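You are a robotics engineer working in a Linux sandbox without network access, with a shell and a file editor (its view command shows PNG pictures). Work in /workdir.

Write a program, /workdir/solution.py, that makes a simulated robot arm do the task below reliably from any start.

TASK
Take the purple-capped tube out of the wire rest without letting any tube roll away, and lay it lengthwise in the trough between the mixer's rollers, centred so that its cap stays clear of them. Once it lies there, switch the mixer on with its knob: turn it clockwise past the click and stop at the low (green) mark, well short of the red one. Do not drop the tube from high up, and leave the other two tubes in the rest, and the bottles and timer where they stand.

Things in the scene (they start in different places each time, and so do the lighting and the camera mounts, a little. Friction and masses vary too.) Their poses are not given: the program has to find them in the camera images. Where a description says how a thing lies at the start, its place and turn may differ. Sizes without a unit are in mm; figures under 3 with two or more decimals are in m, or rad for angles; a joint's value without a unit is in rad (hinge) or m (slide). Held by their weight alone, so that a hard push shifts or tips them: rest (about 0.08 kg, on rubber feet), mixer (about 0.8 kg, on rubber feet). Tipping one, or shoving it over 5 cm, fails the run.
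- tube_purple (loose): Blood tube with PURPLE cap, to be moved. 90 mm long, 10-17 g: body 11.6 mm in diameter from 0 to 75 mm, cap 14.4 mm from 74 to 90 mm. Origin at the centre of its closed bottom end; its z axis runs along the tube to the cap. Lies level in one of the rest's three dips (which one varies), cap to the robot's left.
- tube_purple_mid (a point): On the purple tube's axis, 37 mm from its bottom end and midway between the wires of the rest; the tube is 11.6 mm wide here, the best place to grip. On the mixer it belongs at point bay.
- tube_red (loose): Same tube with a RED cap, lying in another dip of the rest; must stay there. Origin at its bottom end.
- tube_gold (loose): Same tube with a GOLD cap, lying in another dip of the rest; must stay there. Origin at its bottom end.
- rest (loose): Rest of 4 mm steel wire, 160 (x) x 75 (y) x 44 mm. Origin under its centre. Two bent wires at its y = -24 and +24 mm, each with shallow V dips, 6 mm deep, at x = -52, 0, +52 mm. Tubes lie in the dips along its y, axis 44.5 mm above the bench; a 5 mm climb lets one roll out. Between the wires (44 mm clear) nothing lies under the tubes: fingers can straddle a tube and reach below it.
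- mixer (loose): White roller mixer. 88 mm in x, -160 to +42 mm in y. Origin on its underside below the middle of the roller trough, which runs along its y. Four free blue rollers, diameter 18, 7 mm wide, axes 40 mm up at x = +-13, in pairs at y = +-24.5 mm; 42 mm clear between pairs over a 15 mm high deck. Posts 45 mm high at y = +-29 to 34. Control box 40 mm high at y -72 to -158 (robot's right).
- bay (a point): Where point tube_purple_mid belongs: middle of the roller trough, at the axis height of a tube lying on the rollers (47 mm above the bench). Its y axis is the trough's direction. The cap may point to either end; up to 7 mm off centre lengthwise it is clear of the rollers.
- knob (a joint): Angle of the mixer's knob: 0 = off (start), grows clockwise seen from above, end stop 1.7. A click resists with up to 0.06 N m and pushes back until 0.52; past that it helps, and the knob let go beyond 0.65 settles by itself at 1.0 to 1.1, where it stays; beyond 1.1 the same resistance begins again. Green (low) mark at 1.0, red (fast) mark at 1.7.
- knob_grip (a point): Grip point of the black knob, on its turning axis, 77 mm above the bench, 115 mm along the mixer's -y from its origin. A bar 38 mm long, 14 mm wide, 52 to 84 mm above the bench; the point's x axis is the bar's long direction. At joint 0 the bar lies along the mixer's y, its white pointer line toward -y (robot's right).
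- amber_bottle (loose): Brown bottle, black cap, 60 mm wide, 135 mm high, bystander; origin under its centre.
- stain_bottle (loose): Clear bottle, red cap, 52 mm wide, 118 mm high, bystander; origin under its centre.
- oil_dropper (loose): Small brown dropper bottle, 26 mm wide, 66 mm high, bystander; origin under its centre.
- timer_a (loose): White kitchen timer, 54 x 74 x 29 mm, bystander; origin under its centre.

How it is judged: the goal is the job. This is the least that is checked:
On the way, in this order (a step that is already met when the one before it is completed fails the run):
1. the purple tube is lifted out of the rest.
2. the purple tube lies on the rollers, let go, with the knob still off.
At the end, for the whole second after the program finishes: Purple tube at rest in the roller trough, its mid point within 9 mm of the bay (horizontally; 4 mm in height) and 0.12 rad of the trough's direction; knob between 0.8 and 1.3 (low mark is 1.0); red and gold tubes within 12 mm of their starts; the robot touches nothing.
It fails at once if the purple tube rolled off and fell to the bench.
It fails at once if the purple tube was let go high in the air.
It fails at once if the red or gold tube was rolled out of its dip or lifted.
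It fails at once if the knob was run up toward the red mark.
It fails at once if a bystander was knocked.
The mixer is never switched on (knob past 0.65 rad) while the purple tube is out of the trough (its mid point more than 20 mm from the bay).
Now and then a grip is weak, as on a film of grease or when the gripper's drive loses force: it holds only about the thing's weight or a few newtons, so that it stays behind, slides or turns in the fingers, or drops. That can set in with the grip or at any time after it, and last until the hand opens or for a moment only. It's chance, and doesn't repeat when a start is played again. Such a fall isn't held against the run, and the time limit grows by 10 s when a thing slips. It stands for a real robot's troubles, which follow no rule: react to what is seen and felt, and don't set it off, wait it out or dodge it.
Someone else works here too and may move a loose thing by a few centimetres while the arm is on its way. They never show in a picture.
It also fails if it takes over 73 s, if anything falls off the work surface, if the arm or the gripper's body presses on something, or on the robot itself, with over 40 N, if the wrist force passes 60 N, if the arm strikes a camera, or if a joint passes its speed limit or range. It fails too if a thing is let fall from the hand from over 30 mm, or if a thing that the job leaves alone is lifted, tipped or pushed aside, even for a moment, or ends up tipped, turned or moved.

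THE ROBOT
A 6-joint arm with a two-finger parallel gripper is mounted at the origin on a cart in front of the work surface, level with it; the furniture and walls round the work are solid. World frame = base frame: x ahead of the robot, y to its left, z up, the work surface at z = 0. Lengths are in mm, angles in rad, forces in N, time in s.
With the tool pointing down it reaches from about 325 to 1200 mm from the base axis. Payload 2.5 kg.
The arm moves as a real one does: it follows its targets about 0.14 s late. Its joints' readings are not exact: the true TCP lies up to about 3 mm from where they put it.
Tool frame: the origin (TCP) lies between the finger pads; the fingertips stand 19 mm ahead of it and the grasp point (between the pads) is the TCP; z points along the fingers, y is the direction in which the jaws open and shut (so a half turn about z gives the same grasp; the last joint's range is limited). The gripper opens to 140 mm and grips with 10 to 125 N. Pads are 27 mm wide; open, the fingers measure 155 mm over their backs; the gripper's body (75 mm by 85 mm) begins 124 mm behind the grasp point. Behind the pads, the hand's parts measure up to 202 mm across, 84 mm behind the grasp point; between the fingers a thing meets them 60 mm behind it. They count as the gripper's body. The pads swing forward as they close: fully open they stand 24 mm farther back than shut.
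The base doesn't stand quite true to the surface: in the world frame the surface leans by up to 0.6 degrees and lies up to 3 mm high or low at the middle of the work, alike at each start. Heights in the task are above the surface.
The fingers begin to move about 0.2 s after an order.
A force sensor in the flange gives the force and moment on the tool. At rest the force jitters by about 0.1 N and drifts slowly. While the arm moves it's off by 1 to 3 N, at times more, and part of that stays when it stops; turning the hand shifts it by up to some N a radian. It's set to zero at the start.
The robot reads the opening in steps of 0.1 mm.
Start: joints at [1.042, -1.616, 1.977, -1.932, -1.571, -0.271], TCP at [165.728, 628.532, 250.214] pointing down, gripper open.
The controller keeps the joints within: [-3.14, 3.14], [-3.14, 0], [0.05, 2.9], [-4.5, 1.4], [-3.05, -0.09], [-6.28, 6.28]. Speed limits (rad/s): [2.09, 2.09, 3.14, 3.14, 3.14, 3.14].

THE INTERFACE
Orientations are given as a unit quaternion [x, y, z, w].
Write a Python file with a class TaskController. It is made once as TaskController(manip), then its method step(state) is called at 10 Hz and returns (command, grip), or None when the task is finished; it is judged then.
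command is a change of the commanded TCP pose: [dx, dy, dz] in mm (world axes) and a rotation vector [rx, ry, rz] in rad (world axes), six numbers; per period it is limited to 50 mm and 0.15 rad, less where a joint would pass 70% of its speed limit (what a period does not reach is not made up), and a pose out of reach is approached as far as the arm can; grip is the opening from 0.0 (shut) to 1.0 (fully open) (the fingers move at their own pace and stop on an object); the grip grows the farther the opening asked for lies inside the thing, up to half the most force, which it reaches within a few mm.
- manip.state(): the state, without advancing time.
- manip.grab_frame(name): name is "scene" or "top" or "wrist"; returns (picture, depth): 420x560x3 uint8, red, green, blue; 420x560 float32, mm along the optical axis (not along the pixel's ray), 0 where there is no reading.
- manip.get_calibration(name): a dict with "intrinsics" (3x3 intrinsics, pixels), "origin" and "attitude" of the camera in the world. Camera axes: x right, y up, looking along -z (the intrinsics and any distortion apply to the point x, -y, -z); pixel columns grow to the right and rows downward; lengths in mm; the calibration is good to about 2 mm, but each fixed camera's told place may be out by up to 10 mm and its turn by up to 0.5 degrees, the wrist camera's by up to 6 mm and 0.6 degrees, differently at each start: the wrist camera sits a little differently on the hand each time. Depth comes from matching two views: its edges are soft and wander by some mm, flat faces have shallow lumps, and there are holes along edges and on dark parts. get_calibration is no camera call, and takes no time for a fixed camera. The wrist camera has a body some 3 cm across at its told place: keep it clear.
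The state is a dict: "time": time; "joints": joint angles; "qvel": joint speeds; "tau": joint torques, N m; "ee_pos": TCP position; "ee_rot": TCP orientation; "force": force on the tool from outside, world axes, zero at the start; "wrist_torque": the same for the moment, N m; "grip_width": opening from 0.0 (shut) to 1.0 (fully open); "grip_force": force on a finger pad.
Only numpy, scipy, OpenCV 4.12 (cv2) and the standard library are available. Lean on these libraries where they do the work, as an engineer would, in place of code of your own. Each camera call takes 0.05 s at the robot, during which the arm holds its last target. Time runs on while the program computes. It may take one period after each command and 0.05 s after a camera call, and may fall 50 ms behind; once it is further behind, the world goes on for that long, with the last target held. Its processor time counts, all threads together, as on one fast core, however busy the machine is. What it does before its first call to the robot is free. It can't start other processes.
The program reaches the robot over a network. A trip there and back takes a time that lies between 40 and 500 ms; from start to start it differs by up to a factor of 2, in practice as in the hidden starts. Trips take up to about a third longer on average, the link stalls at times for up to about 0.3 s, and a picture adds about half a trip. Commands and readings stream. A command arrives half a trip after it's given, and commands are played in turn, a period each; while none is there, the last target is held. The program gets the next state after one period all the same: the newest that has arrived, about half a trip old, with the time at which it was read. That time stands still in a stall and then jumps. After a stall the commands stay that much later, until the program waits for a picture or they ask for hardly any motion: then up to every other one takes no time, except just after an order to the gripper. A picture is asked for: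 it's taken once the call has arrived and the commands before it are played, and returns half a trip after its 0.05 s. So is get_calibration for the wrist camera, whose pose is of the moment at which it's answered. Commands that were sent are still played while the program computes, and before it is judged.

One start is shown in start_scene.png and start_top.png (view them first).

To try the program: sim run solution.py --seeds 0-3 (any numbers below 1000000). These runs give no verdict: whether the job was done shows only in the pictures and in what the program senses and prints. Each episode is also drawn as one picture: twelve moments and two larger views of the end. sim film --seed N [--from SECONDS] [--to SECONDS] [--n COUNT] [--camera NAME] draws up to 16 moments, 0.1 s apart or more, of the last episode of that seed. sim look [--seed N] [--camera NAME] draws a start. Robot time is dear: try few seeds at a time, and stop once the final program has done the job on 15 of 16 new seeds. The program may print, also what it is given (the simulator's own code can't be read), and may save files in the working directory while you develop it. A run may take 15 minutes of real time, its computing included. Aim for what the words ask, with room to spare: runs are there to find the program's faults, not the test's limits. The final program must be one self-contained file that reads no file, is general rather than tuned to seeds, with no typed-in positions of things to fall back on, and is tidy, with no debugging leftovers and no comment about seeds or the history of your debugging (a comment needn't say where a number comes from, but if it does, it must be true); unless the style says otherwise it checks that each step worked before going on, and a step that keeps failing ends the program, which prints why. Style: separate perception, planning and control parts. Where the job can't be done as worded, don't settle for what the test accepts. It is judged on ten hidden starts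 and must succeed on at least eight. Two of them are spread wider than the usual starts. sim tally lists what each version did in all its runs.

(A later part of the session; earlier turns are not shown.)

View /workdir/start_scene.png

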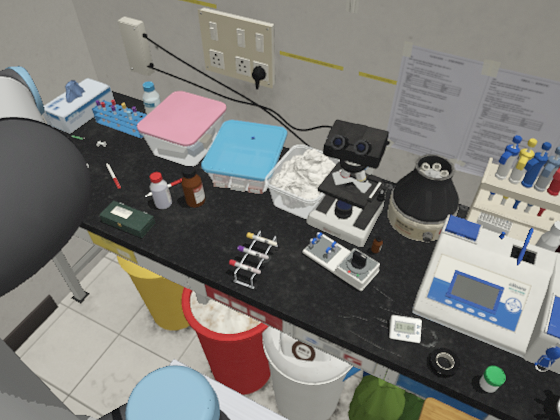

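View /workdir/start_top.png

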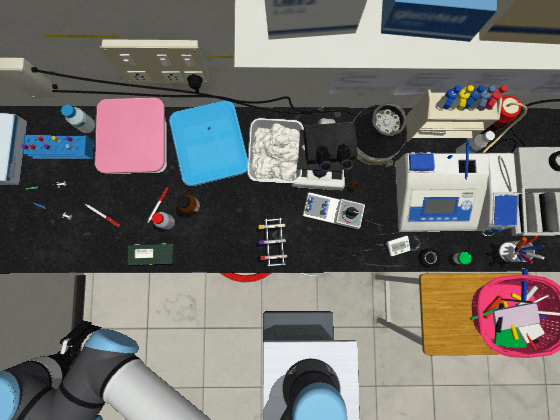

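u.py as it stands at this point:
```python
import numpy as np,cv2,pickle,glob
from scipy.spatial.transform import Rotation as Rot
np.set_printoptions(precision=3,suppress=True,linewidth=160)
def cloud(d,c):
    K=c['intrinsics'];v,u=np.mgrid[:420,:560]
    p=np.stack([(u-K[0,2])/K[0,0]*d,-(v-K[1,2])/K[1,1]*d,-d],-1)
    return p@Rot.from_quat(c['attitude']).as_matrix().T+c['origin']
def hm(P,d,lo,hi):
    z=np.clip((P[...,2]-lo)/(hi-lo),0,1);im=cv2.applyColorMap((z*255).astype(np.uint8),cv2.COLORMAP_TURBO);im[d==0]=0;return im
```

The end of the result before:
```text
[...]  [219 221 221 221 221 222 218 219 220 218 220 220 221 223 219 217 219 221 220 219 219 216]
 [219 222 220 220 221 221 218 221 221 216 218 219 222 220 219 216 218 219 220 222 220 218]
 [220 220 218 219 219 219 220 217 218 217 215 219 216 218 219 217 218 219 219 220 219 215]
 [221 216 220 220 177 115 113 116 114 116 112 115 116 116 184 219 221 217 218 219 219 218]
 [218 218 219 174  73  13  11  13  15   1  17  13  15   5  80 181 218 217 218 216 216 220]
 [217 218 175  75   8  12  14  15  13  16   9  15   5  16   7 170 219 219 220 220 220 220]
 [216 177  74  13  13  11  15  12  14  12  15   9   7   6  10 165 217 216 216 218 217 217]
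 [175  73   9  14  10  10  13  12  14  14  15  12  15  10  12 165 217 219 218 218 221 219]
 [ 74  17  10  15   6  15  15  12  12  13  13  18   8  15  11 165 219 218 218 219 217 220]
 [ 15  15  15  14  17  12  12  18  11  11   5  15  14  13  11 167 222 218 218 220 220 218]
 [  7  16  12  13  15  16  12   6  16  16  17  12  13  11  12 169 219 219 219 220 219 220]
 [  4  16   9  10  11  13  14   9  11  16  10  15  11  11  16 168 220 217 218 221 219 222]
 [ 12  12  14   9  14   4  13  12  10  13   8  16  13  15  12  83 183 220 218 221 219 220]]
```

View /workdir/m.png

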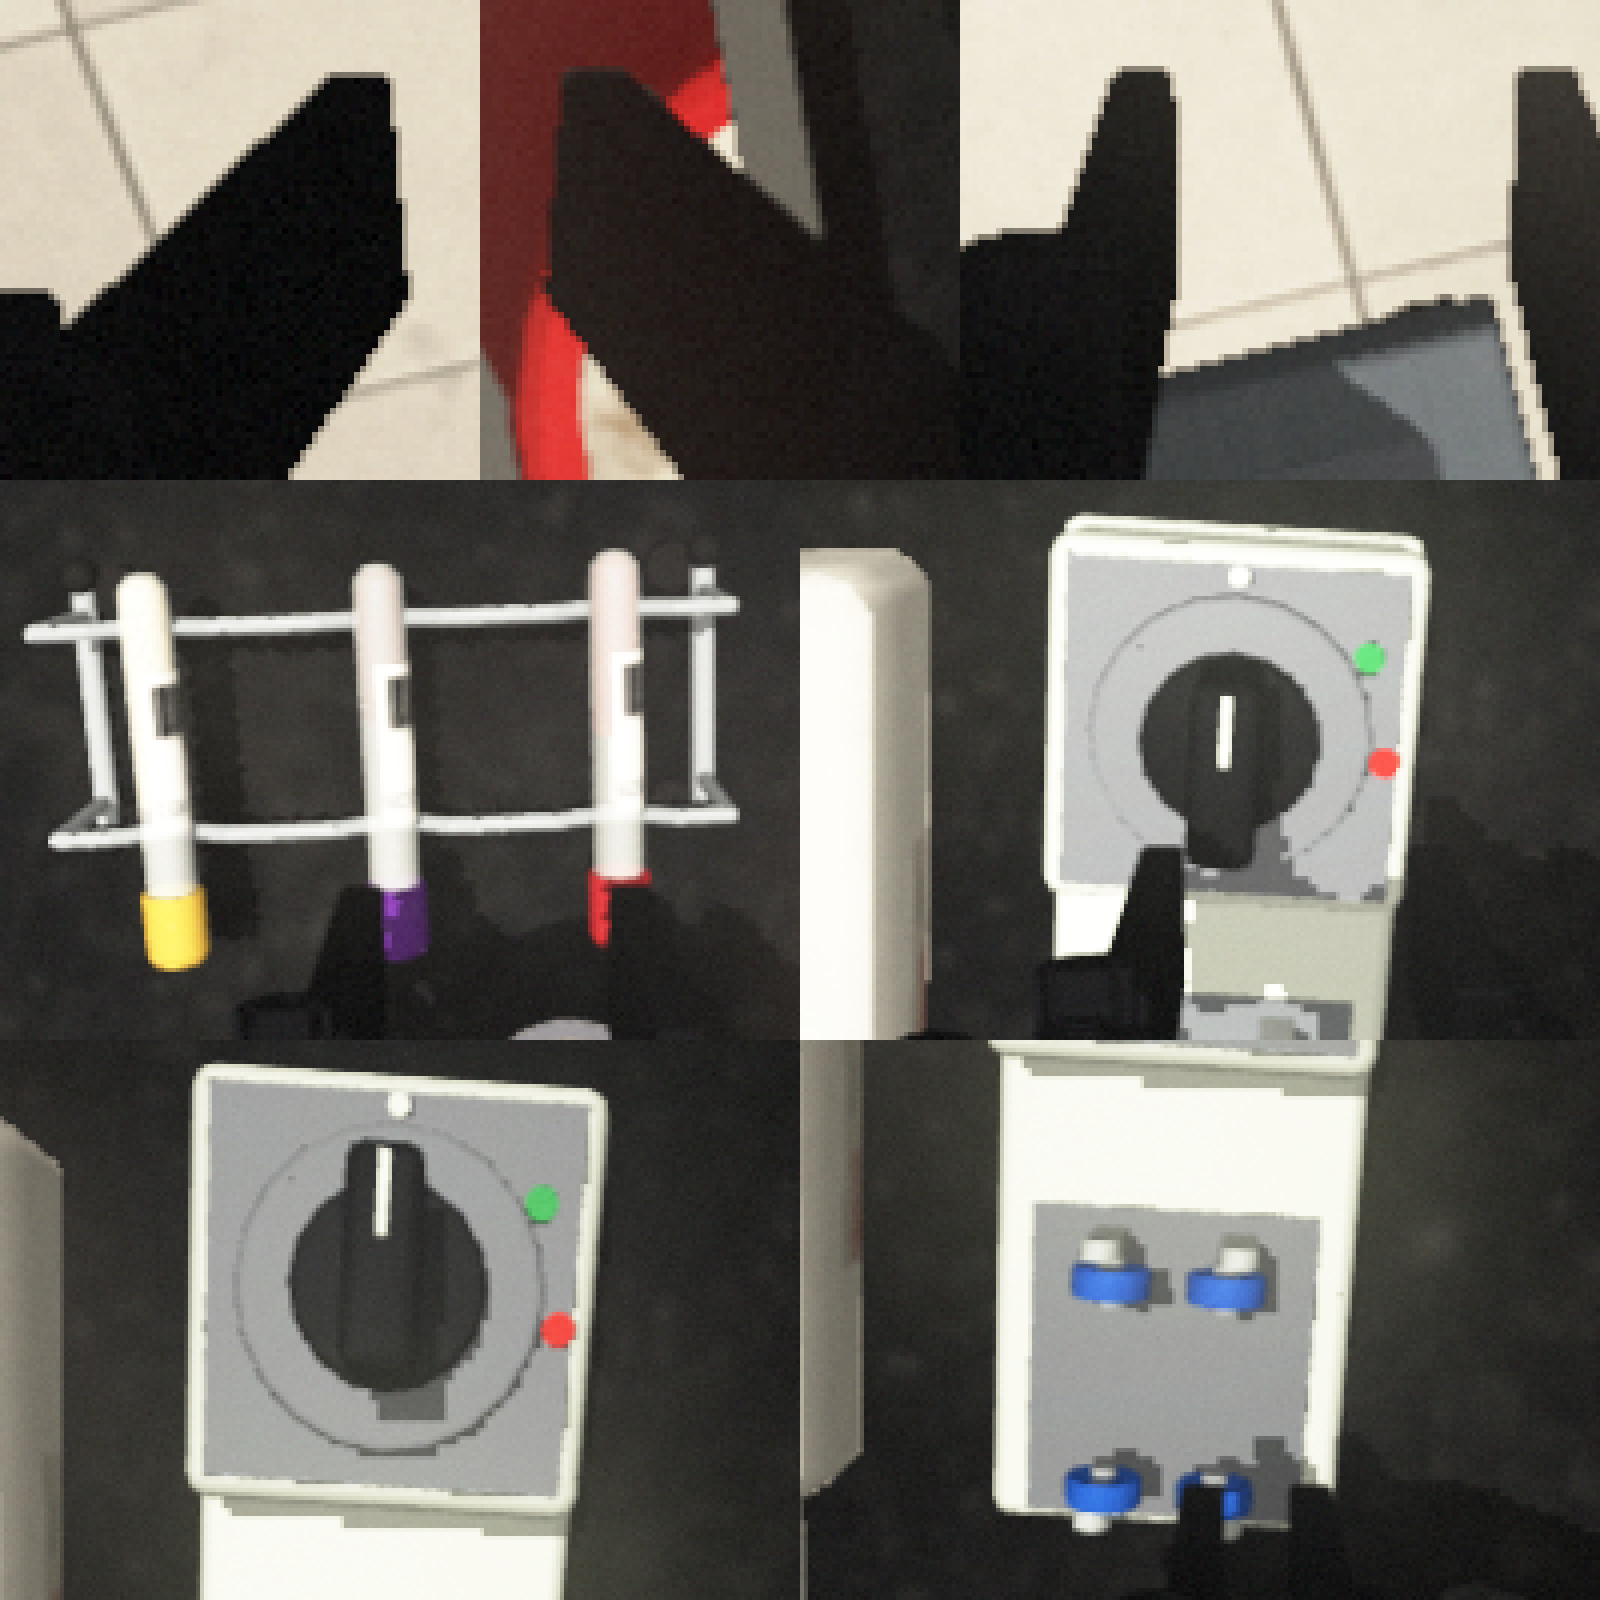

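```bash
cd /workdir; cat > perc.py <<'E'
"""Lay the purple-capped tube on the roller mixer and switch the mixer to low.

Parts: perception (pictures -> poses), planning (poses -> hand poses), control
(hand poses -> streamed commands) and the job that strings them together.
Lengths are in mm, angles in rad, forces in N.
"""
from dataclasses import dataclass
from itertools import combinations, permutations

import cv2
import numpy as np
from scipy.optimize import least_squares
from scipy.spatial.transform import Rotation

UP = np.array([0.0, 0.0, 1.0])
PERIOD = 0.1

# Gripper
FULL_OPENING = 140.0
TIP_AHEAD = 19.0
PAD_HALF_WIDTH = 13.5
PAD_THICKNESS = 7.5

# Things
TUBE_RADIUS = 5.8
CAP_RADIUS = 7.2
MID_TO_CAP = 45.0
MID_TO_BOTTOM = 37.0
BAY_HEIGHT = 47.0
ROLLER_HEIGHT = 40.0
ROLLER_RADIUS = 9.0
ROLLERS = np.array([[x, y] for x in (-13.0, 13.0) for y in (-24.5, 24.5)])
PANEL_HEIGHT = 41.0
KNOB_CENTRE = np.array([0.0, -115.0])
KNOB_GRIP_HEIGHT = 77.0
KNOB_TOP = 84.0
MARK_RADIUS = 36.0
GREEN_MARK, RED_MARK = 1.0, 1.7
TALLEST_BYSTANDER = 135.0


def wrap(angle):
    return (angle + np.pi) % (2 * np.pi) - np.pi


def unit(vector):
    return vector / np.linalg.norm(vector, axis=-1, keepdims=True)


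def turn2d(angle):
    return np.array([[np.cos(angle), -np.sin(angle)], [np.sin(angle), np.cos(angle)]])


@dataclass
class Frame:
    """A rigid pose."""
    origin: np.ndarray
    rotation: Rotation

    def __mul__(self, inner):
        return Frame(self.to_outer(inner.origin), self.rotation * inner.rotation)

    def inverse(self):
        return Frame(self.to_inner(np.zeros(3)), self.rotation.inv())

    def to_outer(self, points):
        return points @ self.rotation.as_matrix().T + self.origin

    def to_inner(self, points):
        return (points - self.origin) @ self.rotation.as_matrix()


@dataclass
class Tube:
    mid: np.ndarray
    axis: np.ndarray  # toward the cap

    @property
    def yaw(self):
        return np.arctan2(self.axis[1], self.axis[0])

    def seen_from(self, frame):
        return Tube(frame.to_inner(self.mid), frame.rotation.inv().apply(self.axis))


@dataclass
class Mixer:
    xy: np.ndarray
    yaw: float
    bench: float

    @property
    def frame(self):
        return Frame(np.r_[self.xy, self.bench], Rotation.from_euler("z", self.yaw))

    def point(self, x, y, z):
        return self.frame.to_outer(np.array([x, y, z], float))


# ------------------------------------------------------------------ perception

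# Lowest hue, highest hue (OpenCV's 0-180), least saturation, least value
COLOURS = {"purple": (124, 155, 90, 35), "blue": (102, 121, 110, 50),
           "green": (45, 85, 60, 70), "red": (170, 8, 90, 90)}


def project(intrinsics, camera, points):
    local = camera.to_inner(points) * [1, -1, -1]
    return (local / local[..., 2:] @ intrinsics.T)[..., :2]


def sample(image, pixels):
    pixels = pixels.astype(np.float32)
    return cv2.remap(image, pixels[..., 0], pixels[..., 1], cv2.INTER_LINEAR,
                     borderMode=cv2.BORDER_REPLICATE)


class View:
    """A picture with its depth, placed in the world."""

    def __init__(self, picture, depth, intrinsics, camera):
        self.depth, self.intrinsics, self.camera = depth, intrinsics, camera
        self.hsv = cv2.cvtColor(picture, cv2.COLOR_RGB2HSV)
        self.value = self.hsv[..., 2].astype(np.float32)
        rows, cols = np.indices(depth.shape)
        self.cloud = camera.origin + self.rays(np.stack([cols, rows], -1)) * depth[..., None]
        self.points = self.cloud[depth > 0]

    def rays(self, pixels):
        """World directions of pixels, scaled to unit depth."""
        xy = (pixels - self.intrinsics[:2, 2]) / self.intrinsics[0, 0]
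        local = np.stack([xy[..., 0], -xy[..., 1], -np.ones(xy.shape[:-1])], -1)
        return local @ self.camera.rotation.as_matrix().T

    def at_height(self, pixels, z):
        rays = self.rays(pixels)
        return self.camera.origin + rays * ((z - self.camera.origin[2]) / rays[..., 2:])

    def brightness_at(self, points):
        return sample(self.value, project(self.intrinsics, self.camera, points))

    def blobs(self, colour, least_area, most_area):
        """Patches of a colour with an area in a range (mm^2), as (pixels, depth)."""
        low, high, saturation, value = COLOURS[colour]
        mask = (((self.hsv[..., 0].astype(int) - low) % 180 <= (high - low) % 180)
                & (self.hsv[..., 1] >= saturation) & (self.hsv[..., 2] >= value))
        count, labels, stats, _ = cv2.connectedComponentsWithStats(mask.astype(np.uint8))
        found = []
        for label in range(1, count):
            left, top, width, height, area = stats[label]
            if area < 2:
                continue
            rows, cols = np.nonzero(labels[top:top + height, left:left + width] == label)
            depths = self.depth[rows + top, cols + left]
            if not depths.any():
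                continue
            depth = np.median(depths[depths > 0])
            if least_area <= area * (depth / self.intrinsics[0, 0]) ** 2 <= most_area:
                found.append((np.c_[cols + left, rows + top].astype(float), depth))
        return found

    def bench_height(self, xy):
        """Height of the bench at a place, from a plane fitted round it."""
        points = self.points[::7]
        points = points[(np.abs(points[:, 2]) < 14) & (np.hypot(*(points[:, :2] - xy).T) < 170)]
        if len(points) < 100:
            return 0.0
        design = np.c_[points[:, :2] - xy, np.ones(len(points))]
        plane = np.array([0, 0, np.median(points[:, 2])])
        for band in (4.0, 2.5, 2.0):
            close = np.abs(points[:, 2] - design @ plane) < band
            plane = np.linalg.lstsq(design[close], points[close, 2], rcond=None)[0]
        return plane[2]


def fingertip_reach(opening):
    """How far the fingertips stand ahead of the TCP: the pads swing on 100 mm links."""
    shut = -4.9
    return TIP_AHEAD + np.sqrt(100 ** 2 - (shut + opening / 2) ** 2) - np.sqrt(100 ** 2 - shut ** 2)


def find_fingertip(picture, intrinsics, mount, opening, side):
    """A pad's inner front corner, as (tool point, pixel), from its dark outline."""
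    corner = np.array([PAD_HALF_WIDTH, side * opening / 2, fingertip_reach(opening)])
    back = corner + [0, side * PAD_THICKNESS, 0]
    outline = project(intrinsics, mount,
                      np.array([corner - [22, 0, 0], corner, back, back - [0, 0, 25]]))
    grey = np.log(picture.max(axis=2).astype(np.float32) + 25)
    steps = np.arange(-16, 16.1, 0.25)
    shifts = np.stack(np.meshgrid(steps, steps), -1)
    contrast = []
    for start, end in zip(outline, outline[1:]):
        outward = unit(end - start) @ turn2d(np.pi / 2)
        outward *= np.sign(outward @ (start - outline.mean(axis=0)))
        contrast.append(np.mean(
            [sample(grey, shifts + point + 0.8 * outward) - sample(grey, shifts + point - 0.8 * outward)
             for point in np.linspace(start, end, 14)[2:-2]], axis=0))
    best = np.unravel_index(np.argmax(np.sum(contrast, axis=0)), shifts.shape[:2])
    if min(edge[best] for edge in contrast) < 0.1:
        return None
    return corner, outline[1] + shifts[best]


def calibrate_mount(shots, intrinsics, told):
    """The wrist camera's pose on the hand, from (picture, opening) shots of the fingers."""
    tips = [find_fingertip(picture, intrinsics, told, opening, side)
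            for picture, opening in shots for side in (-1, 1)]
    tips = [tip for tip in tips if tip is not None]
    if len(tips) < 3:
        return None
    corners, pixels = map(np.array, zip(*tips))

    def mount(change):
        return Frame(told.origin + change[:3], Rotation.from_rotvec(change[3:]) * told.rotation)

    def misfit(change):
        error = project(intrinsics, mount(change), corners) - pixels
        return np.r_[error.ravel() / 0.4, change[:3] / 3.0, change[3:] / 0.005]

    fit = least_squares(misfit, np.zeros(6), loss="soft_l1", x_scale=[1, 1, 1, .005, .005, .005])
    return mount(fit.x) if np.abs(fit.fun[:pixels.size]).max() < 6 else None


def find_caps(view):
    """Centres of the purple patches that could be the tube's cap."""
    caps = []
    for pixels, depth in view.blobs("purple", 40, 450):
        hull = cv2.moments(cv2.convexHull(pixels.astype(np.float32)))
        if hull["m00"] > 0:
            centre = np.array([hull["m10"], hull["m01"]]) / hull["m00"]
            ray = view.rays(centre)
            caps.append(view.camera.origin + ray * depth + unit(ray) * 0.8 * CAP_RADIUS)
    return caps


def fit_body(view, cap):
    """The tube whose pale body runs from a cap, fitted to the depth, or None."""
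    points = view.cloud[(view.depth > 0) & (view.value > 70)]
    points = points[np.abs(points - cap).max(axis=1) < 90]
    spokes = points + unit(points - view.camera.origin) * 0.8 * TUBE_RADIUS - cap
    length = np.linalg.norm(spokes, axis=1)
    keep = (length > 10) & (length < 80)
    spokes, length = spokes[keep], length[keep]
    if (length > 25).sum() < 30:
        return None
    sight = unit(cap - view.camera.origin)
    trials = unit(spokes[length > 25])
    trials = trials[::len(trials) // 500 + 1]
    voters = spokes[::len(spokes) // 2500 + 1]
    sideways = unit(np.cross(trials, sight))
    across = np.abs(voters @ sideways.T)
    level = (np.abs(voters @ np.cross(trials, sideways).T) < 3.5) & (voters @ trials.T > 0)
    votes = (level & (across < 5)).sum(axis=0) - (level & (across > 10) & (across < 15)).sum(axis=0)
    body = trials[np.argmax(votes)]
    for _ in range(3):
        along = spokes @ body
        offset = spokes - np.outer(along, body)
        side = unit(np.cross(body, sight))
        on = (along > 0) & (np.abs(offset @ side) < 8) & (np.abs(offset @ np.cross(body, side)) < 3.5)
        if on.sum() < 30 or np.ptp(along[on]) < 15:
            return None
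        body = unit(along[on] @ spokes[on])
    return Tube(cap + body * MID_TO_CAP, -body)


def centre_on_outline(view, tube):
    """Sharpen a tube's sideways place and its heading where its edges stand out."""
    side = unit(np.cross(tube.axis, tube.mid - view.camera.origin))
    along, across = np.arange(-30.0, 35), np.arange(-11, 11.1, 0.25)
    strip = view.brightness_at(tube.mid + along[:, None, None] * tube.axis + across[:, None] * side)
    slope = cv2.GaussianBlur(np.gradient(strip, axis=1), (7, 1), 0)
    rise, fall = across[slope.argmax(axis=1)], across[slope.argmin(axis=1)]
    clear = (np.abs(fall - rise - 2 * TUBE_RADIUS) < 1.5) & (slope.max(axis=1) > 5) & (slope.min(axis=1) < -5)
    if clear.sum() < 15 or np.ptp(along[clear]) < 30:
        return tube
    along, centre = along[clear], (rise + fall)[clear] / 2
    skew, shift = least_squares(lambda line: np.polyval(line, along) - centre, [0, 0],
                                loss="soft_l1", f_scale=0.3).x
    return Tube(tube.mid + shift * side, unit(tube.axis + skew * side))


def find_tube(view, near):
    """The purple tube in a wrist view, or None."""
    for cap in sorted(find_caps(view), key=lambda cap: np.linalg.norm(cap - near)):
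        tube = fit_body(view, cap)
        if tube is not None:
            return centre_on_outline(view, tube)
    return None


def mark_place(angle):
    return KNOB_CENTRE + turn2d(-angle) @ [0, -MARK_RADIUS]


LANDMARKS = ([("blue", roller) for roller in ROLLERS]
             + [("green", mark_place(GREEN_MARK)), ("red", mark_place(RED_MARK))])


def coloured_spots(view, colour, least_area, most_area, height):
    """Patches of a colour at about a height, each as its pixels' world xy."""
    spots = []
    for pixels, depth in view.blobs(colour, least_area, most_area):
        seen = view.camera.origin + view.rays(pixels.mean(axis=0)) * depth
        if abs(seen[2] - height) < 30:
            spots.append(view.at_height(pixels, height)[:, :2])
    return spots


def fit_rigid(model, seen):
    a, b = model - model.mean(axis=0), seen - seen.mean(axis=0)
    yaw = np.arctan2(np.sum(a[:, 0] * b[:, 1] - a[:, 1] * b[:, 0]), np.sum(a * b))
    return seen.mean(axis=0) - turn2d(yaw) @ model.mean(axis=0), yaw


def find_mixer(view, bench, tolerance=3.0, least_matches=4):
    """The mixer from its rollers and dial marks, or None. Its knob is on the robot's right."""
    spots = {"blue": coloured_spots(view, "blue", 25, 330, bench + ROLLER_HEIGHT),
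             "green": coloured_spots(view, "green", 10, 110, bench + PANEL_HEIGHT),
             "red": coloured_spots(view, "red", 10, 110, bench + PANEL_HEIGHT)}
    centres = {colour: [spot.mean(axis=0) for spot in spots[colour]] for colour in spots}

    def matches(xy, yaw):
        found = []
        for colour, place in LANDMARKS:
            misses = [np.hypot(*(centre - xy - turn2d(yaw) @ place)) for centre in centres[colour]]
            if misses and min(misses) < 2 * tolerance:
                found.append((place, spots[colour][np.argmin(misses)], min(misses)))
        return found

    best, best_score = [], 0.0
    for first, second in permutations(centres["blue"], 2):
        gap = np.hypot(*(first - second))
        for pair in combinations(ROLLERS, 2):
            if abs(gap - np.hypot(*(pair[0] - pair[1]))) > 2 * tolerance:
                continue
            xy, yaw = fit_rigid(np.array(pair), np.array([first, second]))
            found = matches(xy, yaw) if abs(yaw) < 1.3 else []
            score = sum(1 - miss / (8 * tolerance) for _, _, miss in found)
            if score > best_score:
                best, best_score = found, score
    if len(best) < least_matches:
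        return None
    model = np.array([place for place, _, _ in best])
    xy, yaw = fit_rigid(model, np.array([spot.mean(axis=0) for _, spot, _ in best]))
    seen = np.array([landmark_centre(place, spot, yaw) for place, spot, _ in best])
    return Mixer(*fit_rigid(model, seen), bench)


def landmark_centre(place, spot, yaw):
    """A spot's centre. A tube may hide a roller's inner part, so a roller goes by its outer rim."""
    centre = spot.mean(axis=0)
    if abs(place[1]) > ROLLERS[:, 1].max():
        return centre
    outward = turn2d(yaw) @ [np.sign(place[0]), 0]
    rim = np.percentile((spot - centre) @ outward, 97)
    return centre + outward * (rim - 0.93 * ROLLER_RADIUS)


def read_knob(view, mixer):
    """The knob's angle from its white pointer line, or None."""
    angles, radii = np.arange(-0.4, 2.0, 0.01), np.arange(6.0, 16.0)
    along = np.stack([-np.sin(angles), -np.cos(angles), 0 * angles], -1)
    line = np.r_[KNOB_CENTRE, KNOB_TOP] + along[:, None] * radii[:, None]
    flank = 3.5 * np.cross(along, UP)[:, None]
    middle, left, right = (view.brightness_at(mixer.frame.to_outer(line + side * flank)) for side in (0, 1, -1))
    contrast = (middle - np.maximum(left, right)).mean(axis=1)
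    if contrast.max() < 25:
        return None
    return np.average(angles, weights=np.clip(contrast - 0.6 * contrast.max(), 0, None))
E
cat > t1.py <<'E'
from u import *
from perc import *
import time
o=pickle.load(open('d/p1.pkl','rb'))
F=lambda p,q:Frame(np.array(p),Rot.from_quat(q))
hand=[F(s['ee_pos'],s['ee_rot']) for *_,s in o]
K=o[0][2]['intrinsics'];told=hand[0].inverse()*F(o[0][2]['origin'],o[0][2]['attitude'])
t=time.time();m=calibrate_mount([(o[0][0],140),(o[1][0],40)],K,told);print(time.time()-t)
print(m.origin-told.origin,np.degrees((m.rotation*told.rotation.inv()).as_rotvec()))
for im,w in [(o[0][0],140),(o[1][0],40)]:
  for s in (-1,1):
    c,p=find_fingertip(im,K,told,w,s);print(c,p,project(K,m,c)-p)
for mm in (told,m):
  print()
  for i in range(2,10):
    t=time.time();v=View(o[i][0],o[i][1],K,hand[i]*mm)
    if i<6:
        tb=find_tube(v,hand[i].origin)
        if tb: b=v.bench_height(tb.mid[:2]);print(i,tb.mid,tb.axis,tb.mid[2]-b,b,find_caps(v),time.time()-t)
    else:
        b=v.bench_height(np.array([575,45]));x=find_mixer(v,b);print(i,x,x and read_knob(v,x),time.time()-t)
        if x:
          for c in ('blue','green','red'): print('  ',c,[ (s.mean(0)-x.xy)@turn2d(x.yaw) for s in coloured_spots(v,c,10,330,b+41)])
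print(mark_place(1),mark_place(1.7))
# depth of pad front faces in tool frame
for i,w in((0,140),(1,40),(9,11.6)):
  v=View(o[i][0],o[i][1],K,m);P=v.points
  for s in(-1,1):
    k=(abs(P[:,1]-s*(w/2+3.75))<2)&(P[:,2]<fingertip_reach(w)-8)&(P[:,2]>fingertip_reach(w)-35)&(abs(P[:,0])<25);print(w,s,np.median(P[k,0]))
E
python3 t1.py
```

```text
0.09433817863464355
[3.797 3.473 1.993] [-0.16   0.047  0.173]
[ 13.5   -70.     -4.972] [174.848 242.677] [-0.042 -0.194]
Traceback (most recent call last):
  File "/workdir/t1.py", line 12, in <module>
    c,p=find_fingertip(im,K,told,w,s);print(c,p,project(K,m,c)-p)
    ^^^
TypeError: cannot unpack non-iterable NoneType object
```

```bash
cd /workdir; python3 - <<'E'
s=open('perc.py').read()
s=s.replace("np.argmax(np.sum(contrast, axis=0))","np.argmax(np.prod(np.clip(contrast, 0, None), axis=0))")
open('perc.py','w').write(s)
E
python3 t1.py
```

```text
0.10217523574829102
[4.307 3.725 1.012] [-0.159  0.048  0.139]
[ 13.5   -70.     -4.972] [174.848 242.927] [ 0.041 -0.253]
[13.5   70.    -4.972] [392.991 242.02 ] [-0.002  0.045]
[ 13.5   -20.     17.973] [255.498 231.401] [-0.127  0.326]
[13.5   20.    17.973] [311.586 231.674] [ 0.112 -0.102]

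2 [518.347 346.031  43.952] [-0.337  0.941 -0.022] 45.28389727988774 -1.332359340765892 [array([503.391, 388.464,  42.997])] 0.10406184196472168
3 [523.944 358.037  43.865] [-0.332  0.943 -0.008] 45.24687465113248 -1.3813886395876298 [array([508.665, 400.364,  43.484])] 0.0502476692199707
4 [524.111 357.532  44.161] [-0.335  0.942  0.01 ] 45.38941590549861 -1.228099502088053 [array([507.336, 399.287,  44.459])] 0.04927849769592285
5 [523.879 357.934  44.085] [-0.339  0.941 -0.007] 45.22368907479718 -1.1385267020275365 [array([505.557, 399.033,  43.413])] 0.04664492607116699
6 Mixer(xy=array([599.853,  35.547]), yaw=np.float64(-0.05972172761813539), bench=np.float64(1.4860581867681188)) 0.008316977834341746 0.030656099319458008
   blue [array([ 13.098, -24.664]), array([-13.085, -24.331]), array([13.004, 24.569]), array([-13.171,  24.541])]
   green [array([ -30.45 , -134.915])]
   red [array([ -35.875, -110.859])]
7 Mixer(xy=array([599.685,  35.089]), yaw=np.float64(-0.058925949647233355), bench=np.float64(1.6515011044575272)) 0.014858731233690955 0.0349116325378418
   blue [array([ 12.839, -24.556]), array([-13.111, -24.35 ]), array([17.662, 24.54 ]), array([-12.867,  24.693])]
   green [array([ -30.474, -135.17 ])]
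   red [array([ -35.727, -111.089])]
8 Mixer(xy=array([595.93 ,  36.787]), yaw=np.float64(-0.027233798549467364), bench=np.float64(2.492233163509015)) -0.016085061539217054 0.02761530876159668
   blue [array([ 11.867, -26.031]), array([ -8.768, -24.079]), array([13.446, 23.233]), array([-7.566, 24.32 ])]
   green [array([ -30.218, -134.434])]
   red [array([ -34.588, -110.46 ])]
9 Mixer(xy=array([599.599,  35.339]), yaw=np.float64(-0.05761162834193319), bench=np.float64(1.5739007505895308)) 0.01678649908187989 0.03472566604614258
   blue [array([ 13.224, -24.497]), array([-12.807, -24.404]), array([13.204, 24.519]), array([-6.22 , 21.936]), array([-17.936,  24.389])]
   green [array([ -30.525, -134.964])]
   red [array([ -35.881, -110.868])]

2 [521.264 351.687  42.919] [-0.335  0.942 -0.021] 45.28240616853031 -2.362966755074175 [array([506.414, 394.158,  41.997])] 0.045004844665527344
3 [520.93  352.23   42.749] [-0.33   0.944 -0.009] 45.24790044156831 -2.4993620592153913 [array([505.752, 394.593,  42.335])] 0.044301509857177734
4 [521.265 351.838  43.044] [-0.332  0.943  0.01 ] 45.390214299953755 -2.3457877148558857 [array([504.591, 393.634,  43.315])] 0.03957557678222656
5 [521.129 352.305  42.968] [-0.337  0.942 -0.008] 45.22473856441593 -2.2567557134785 [array([502.906, 393.447,  42.273])] 0.044715166091918945
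6 Mixer(xy=array([595.368,  30.899]), yaw=np.float64(-0.06214706666568095), bench=np.float64(0.39628211079078624)) -0.0026059003428668824 0.025034666061401367
   blue [array([ 13.103, -24.654]), array([-13.076, -24.311]), array([13.005, 24.56 ]), array([-13.162,  24.552])]
   green [array([ -30.451, -134.936])]
   red [array([ -35.879, -110.865])]
7 Mixer(xy=array([595.391,  30.495]), yaw=np.float64(-0.06135616507723215), bench=np.float64(0.5642408308735445)) 0.0034975393021743945 0.028832674026489258
   blue [array([ 12.845, -24.542]), array([-13.101, -24.324]), array([17.66 , 24.524]), array([-12.857,  24.706])]
   green [array([ -30.475, -135.196])]
   red [array([ -35.731, -111.096])]
8 Mixer(xy=array([591.836,  32.196]), yaw=np.float64(-0.029846278537897456), bench=np.float64(1.311439836531695)) -0.02784365662047032 0.023897409439086914
   blue [array([ 11.871, -26.042]), array([ -8.763, -24.064]), array([13.437, 23.183]), array([-7.569, 24.305])]
   green [array([ -30.205, -134.407])]
   red [array([ -34.581, -110.422])]
9 Mixer(xy=array([595.223,  30.724]), yaw=np.float64(-0.06003879001668478), bench=np.float64(0.48748975636083336)) 0.00532140564534161 0.030594587326049805
   blue [array([ 13.229, -24.486]), array([-12.798, -24.382]), array([13.205, 24.506]), array([-6.211, 21.942]), array([-17.926,  24.404])]
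   green [array([ -30.526, -134.987])]
   red [array([ -35.885, -110.875])]
[ -30.293 -134.451] [ -35.7   -110.362]
140 -1 14.240492691589779
140 1 14.433577800576494
40 -1 13.935313297983456
40 1 14.023786173138198
11.6 -1 14.279234172872975
11.6 1 14.08691362573991
```

```bash
cd /workdir; for s in $(seq 7 24); do sim look --seed $s --camera top >/dev/null; done; cat > t2.py <<'E'
from u import *
from perc import *
import time
o=pickle.load(open('d/p1.pkl','rb'))
F=lambda p,q:Frame(np.array(p),Rot.from_quat(q))
hand=[F(s['ee_pos'],s['ee_rot']) for *_,s in o]
K=o[0][2]['intrinsics'];told=hand[0].inverse()*F(o[0][2]['origin'],o[0][2]['attitude'])
m=calibrate_mount([(o[0][0],140),(o[1][0],40)],K,told)
P=View(o[1][0],o[1][1],K,m).points
for z in range(20,-150,-10):
    k=(P[:,2]<z)&(P[:,2]>z-10)&(P[:,0]>-20)
    if k.sum()>10: print(z,np.percentile(P[k,0],[50,97]),np.percentile(abs(P[k,1]),[2,99]))
for f in glob.glob('d/p0*'):
    im,d,c=pickle.load(open(f,'rb'))['top'];t=time.time();v=View(im,d,c['intrinsics'],F(c['origin'],c['attitude']))
    print(find_caps(v),find_mixer(v,0,4),time.time()-t)
    for col in('blue','green','red'): print(col,[(s.mean(0).round(),len(s)) for s in coloured_spots(v,col,10,330,40)])
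ims=[cv2.imread(f'pics/look_{i}.png') for i in range(8,26)]
ims=[cv2.resize(i[140:290,140:420],None,fx=2,fy=2,interpolation=cv2.INTER_CUBIC) for i in ims]
cv2.imwrite('m.png',np.vstack([np.hstack(ims[i:i+3]) for i in range(0,18,3)]))
E
python3 t2.py
```

View /workdir/m.png

```text
20 [11.815 14.499] [20.572 30.467]
10 [12.917 14.58 ] [19.944 66.597]
0 [12.246 14.314] [19.731 33.16 ]
-10 [11.146 14.352] [19.77  58.249]
-20 [ 9.945 14.624] [19.8   63.577]
-30 [11.508 15.143] [19.875 67.071]
-40 [ 8.911 18.106] [19.894 63.332]
-50 [13.141 20.08 ] [20.464 60.029]
-60 [ 6.786 13.624] [20.081 53.857]
-70 [12.623 13.676] [18.441 56.594]
-80 [12.374 13.819] [17.383 57.98 ]
-90 [12.347 13.615] [15.798 59.016]
-100 [12.44  13.709] [14.434 56.734]
-110 [12.063 17.221] [12.562 62.194]
-120 [12.906 18.497] [ 2.374 57.713]
-130 [13.4   18.722] [ 1.125 60.392]
-140 [18.966 20.733] [ 8.429 20.417]
[array([841.773, 822.087,  73.93 ]), array([812.683, 965.364,  76.233]), array([814.539, 895.641,  70.251]), array([598.711, 153.939,  27.366]), array([ 348.371, -741.461,    6.908])] Mixer(xy=array([520.923,  -9.124]), yaw=np.float64(0.10445848274286068), bench=0) 0.04777812957763672
blue [(array([868., 483.]), 3), (array([ 732., 1037.]), 3), (array([ 713., 1034.]), 6), (array([536., -32.]), 12), (array([ 525., -597.]), 3), (array([530.,  17.]), 10), (array([511., -35.]), 11), (array([504.,  14.]), 8)]
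green [(array([ 505., -147.]), 4), (array([ 235., -545.]), 21)]
red [(array([932., 751.]), 3), (array([896., 750.]), 4), (array([633., 117.]), 24), (array([ 497., -123.]), 4)]
[array([823.535, 826.466,  72.808]), array([795.063, 970.093,  74.045]), array([795.685, 899.621,  70.882]), array([503.367, 409.625,  30.13 ])] Mixer(xy=array([591.291,  42.132]), yaw=np.float64(-0.0637887050153386), bench=0) 0.03307604789733887
blue [(array([944., 880.]), 2), (array([933., 879.]), 2), (array([ 727., 1041.]), 3), (array([ 708., 1040.]), 4), (array([ 692., 1038.]), 9), (array([606.,  66.]), 10), (array([602.,  16.]), 13), (array([579.,  68.]), 13), (array([576.,  18.]), 11), (array([ 509., -581.]), 2)]
green [(array([553., -90.]), 4), (array([447., 636.]), 7), (array([450., 605.]), 10), (array([430., 641.]), 24), (array([445., 623.]), 2), (array([ 224., -531.]), 21)]
red [(array([549., -66.]), 5), (array([454., 389.]), 24)]
```

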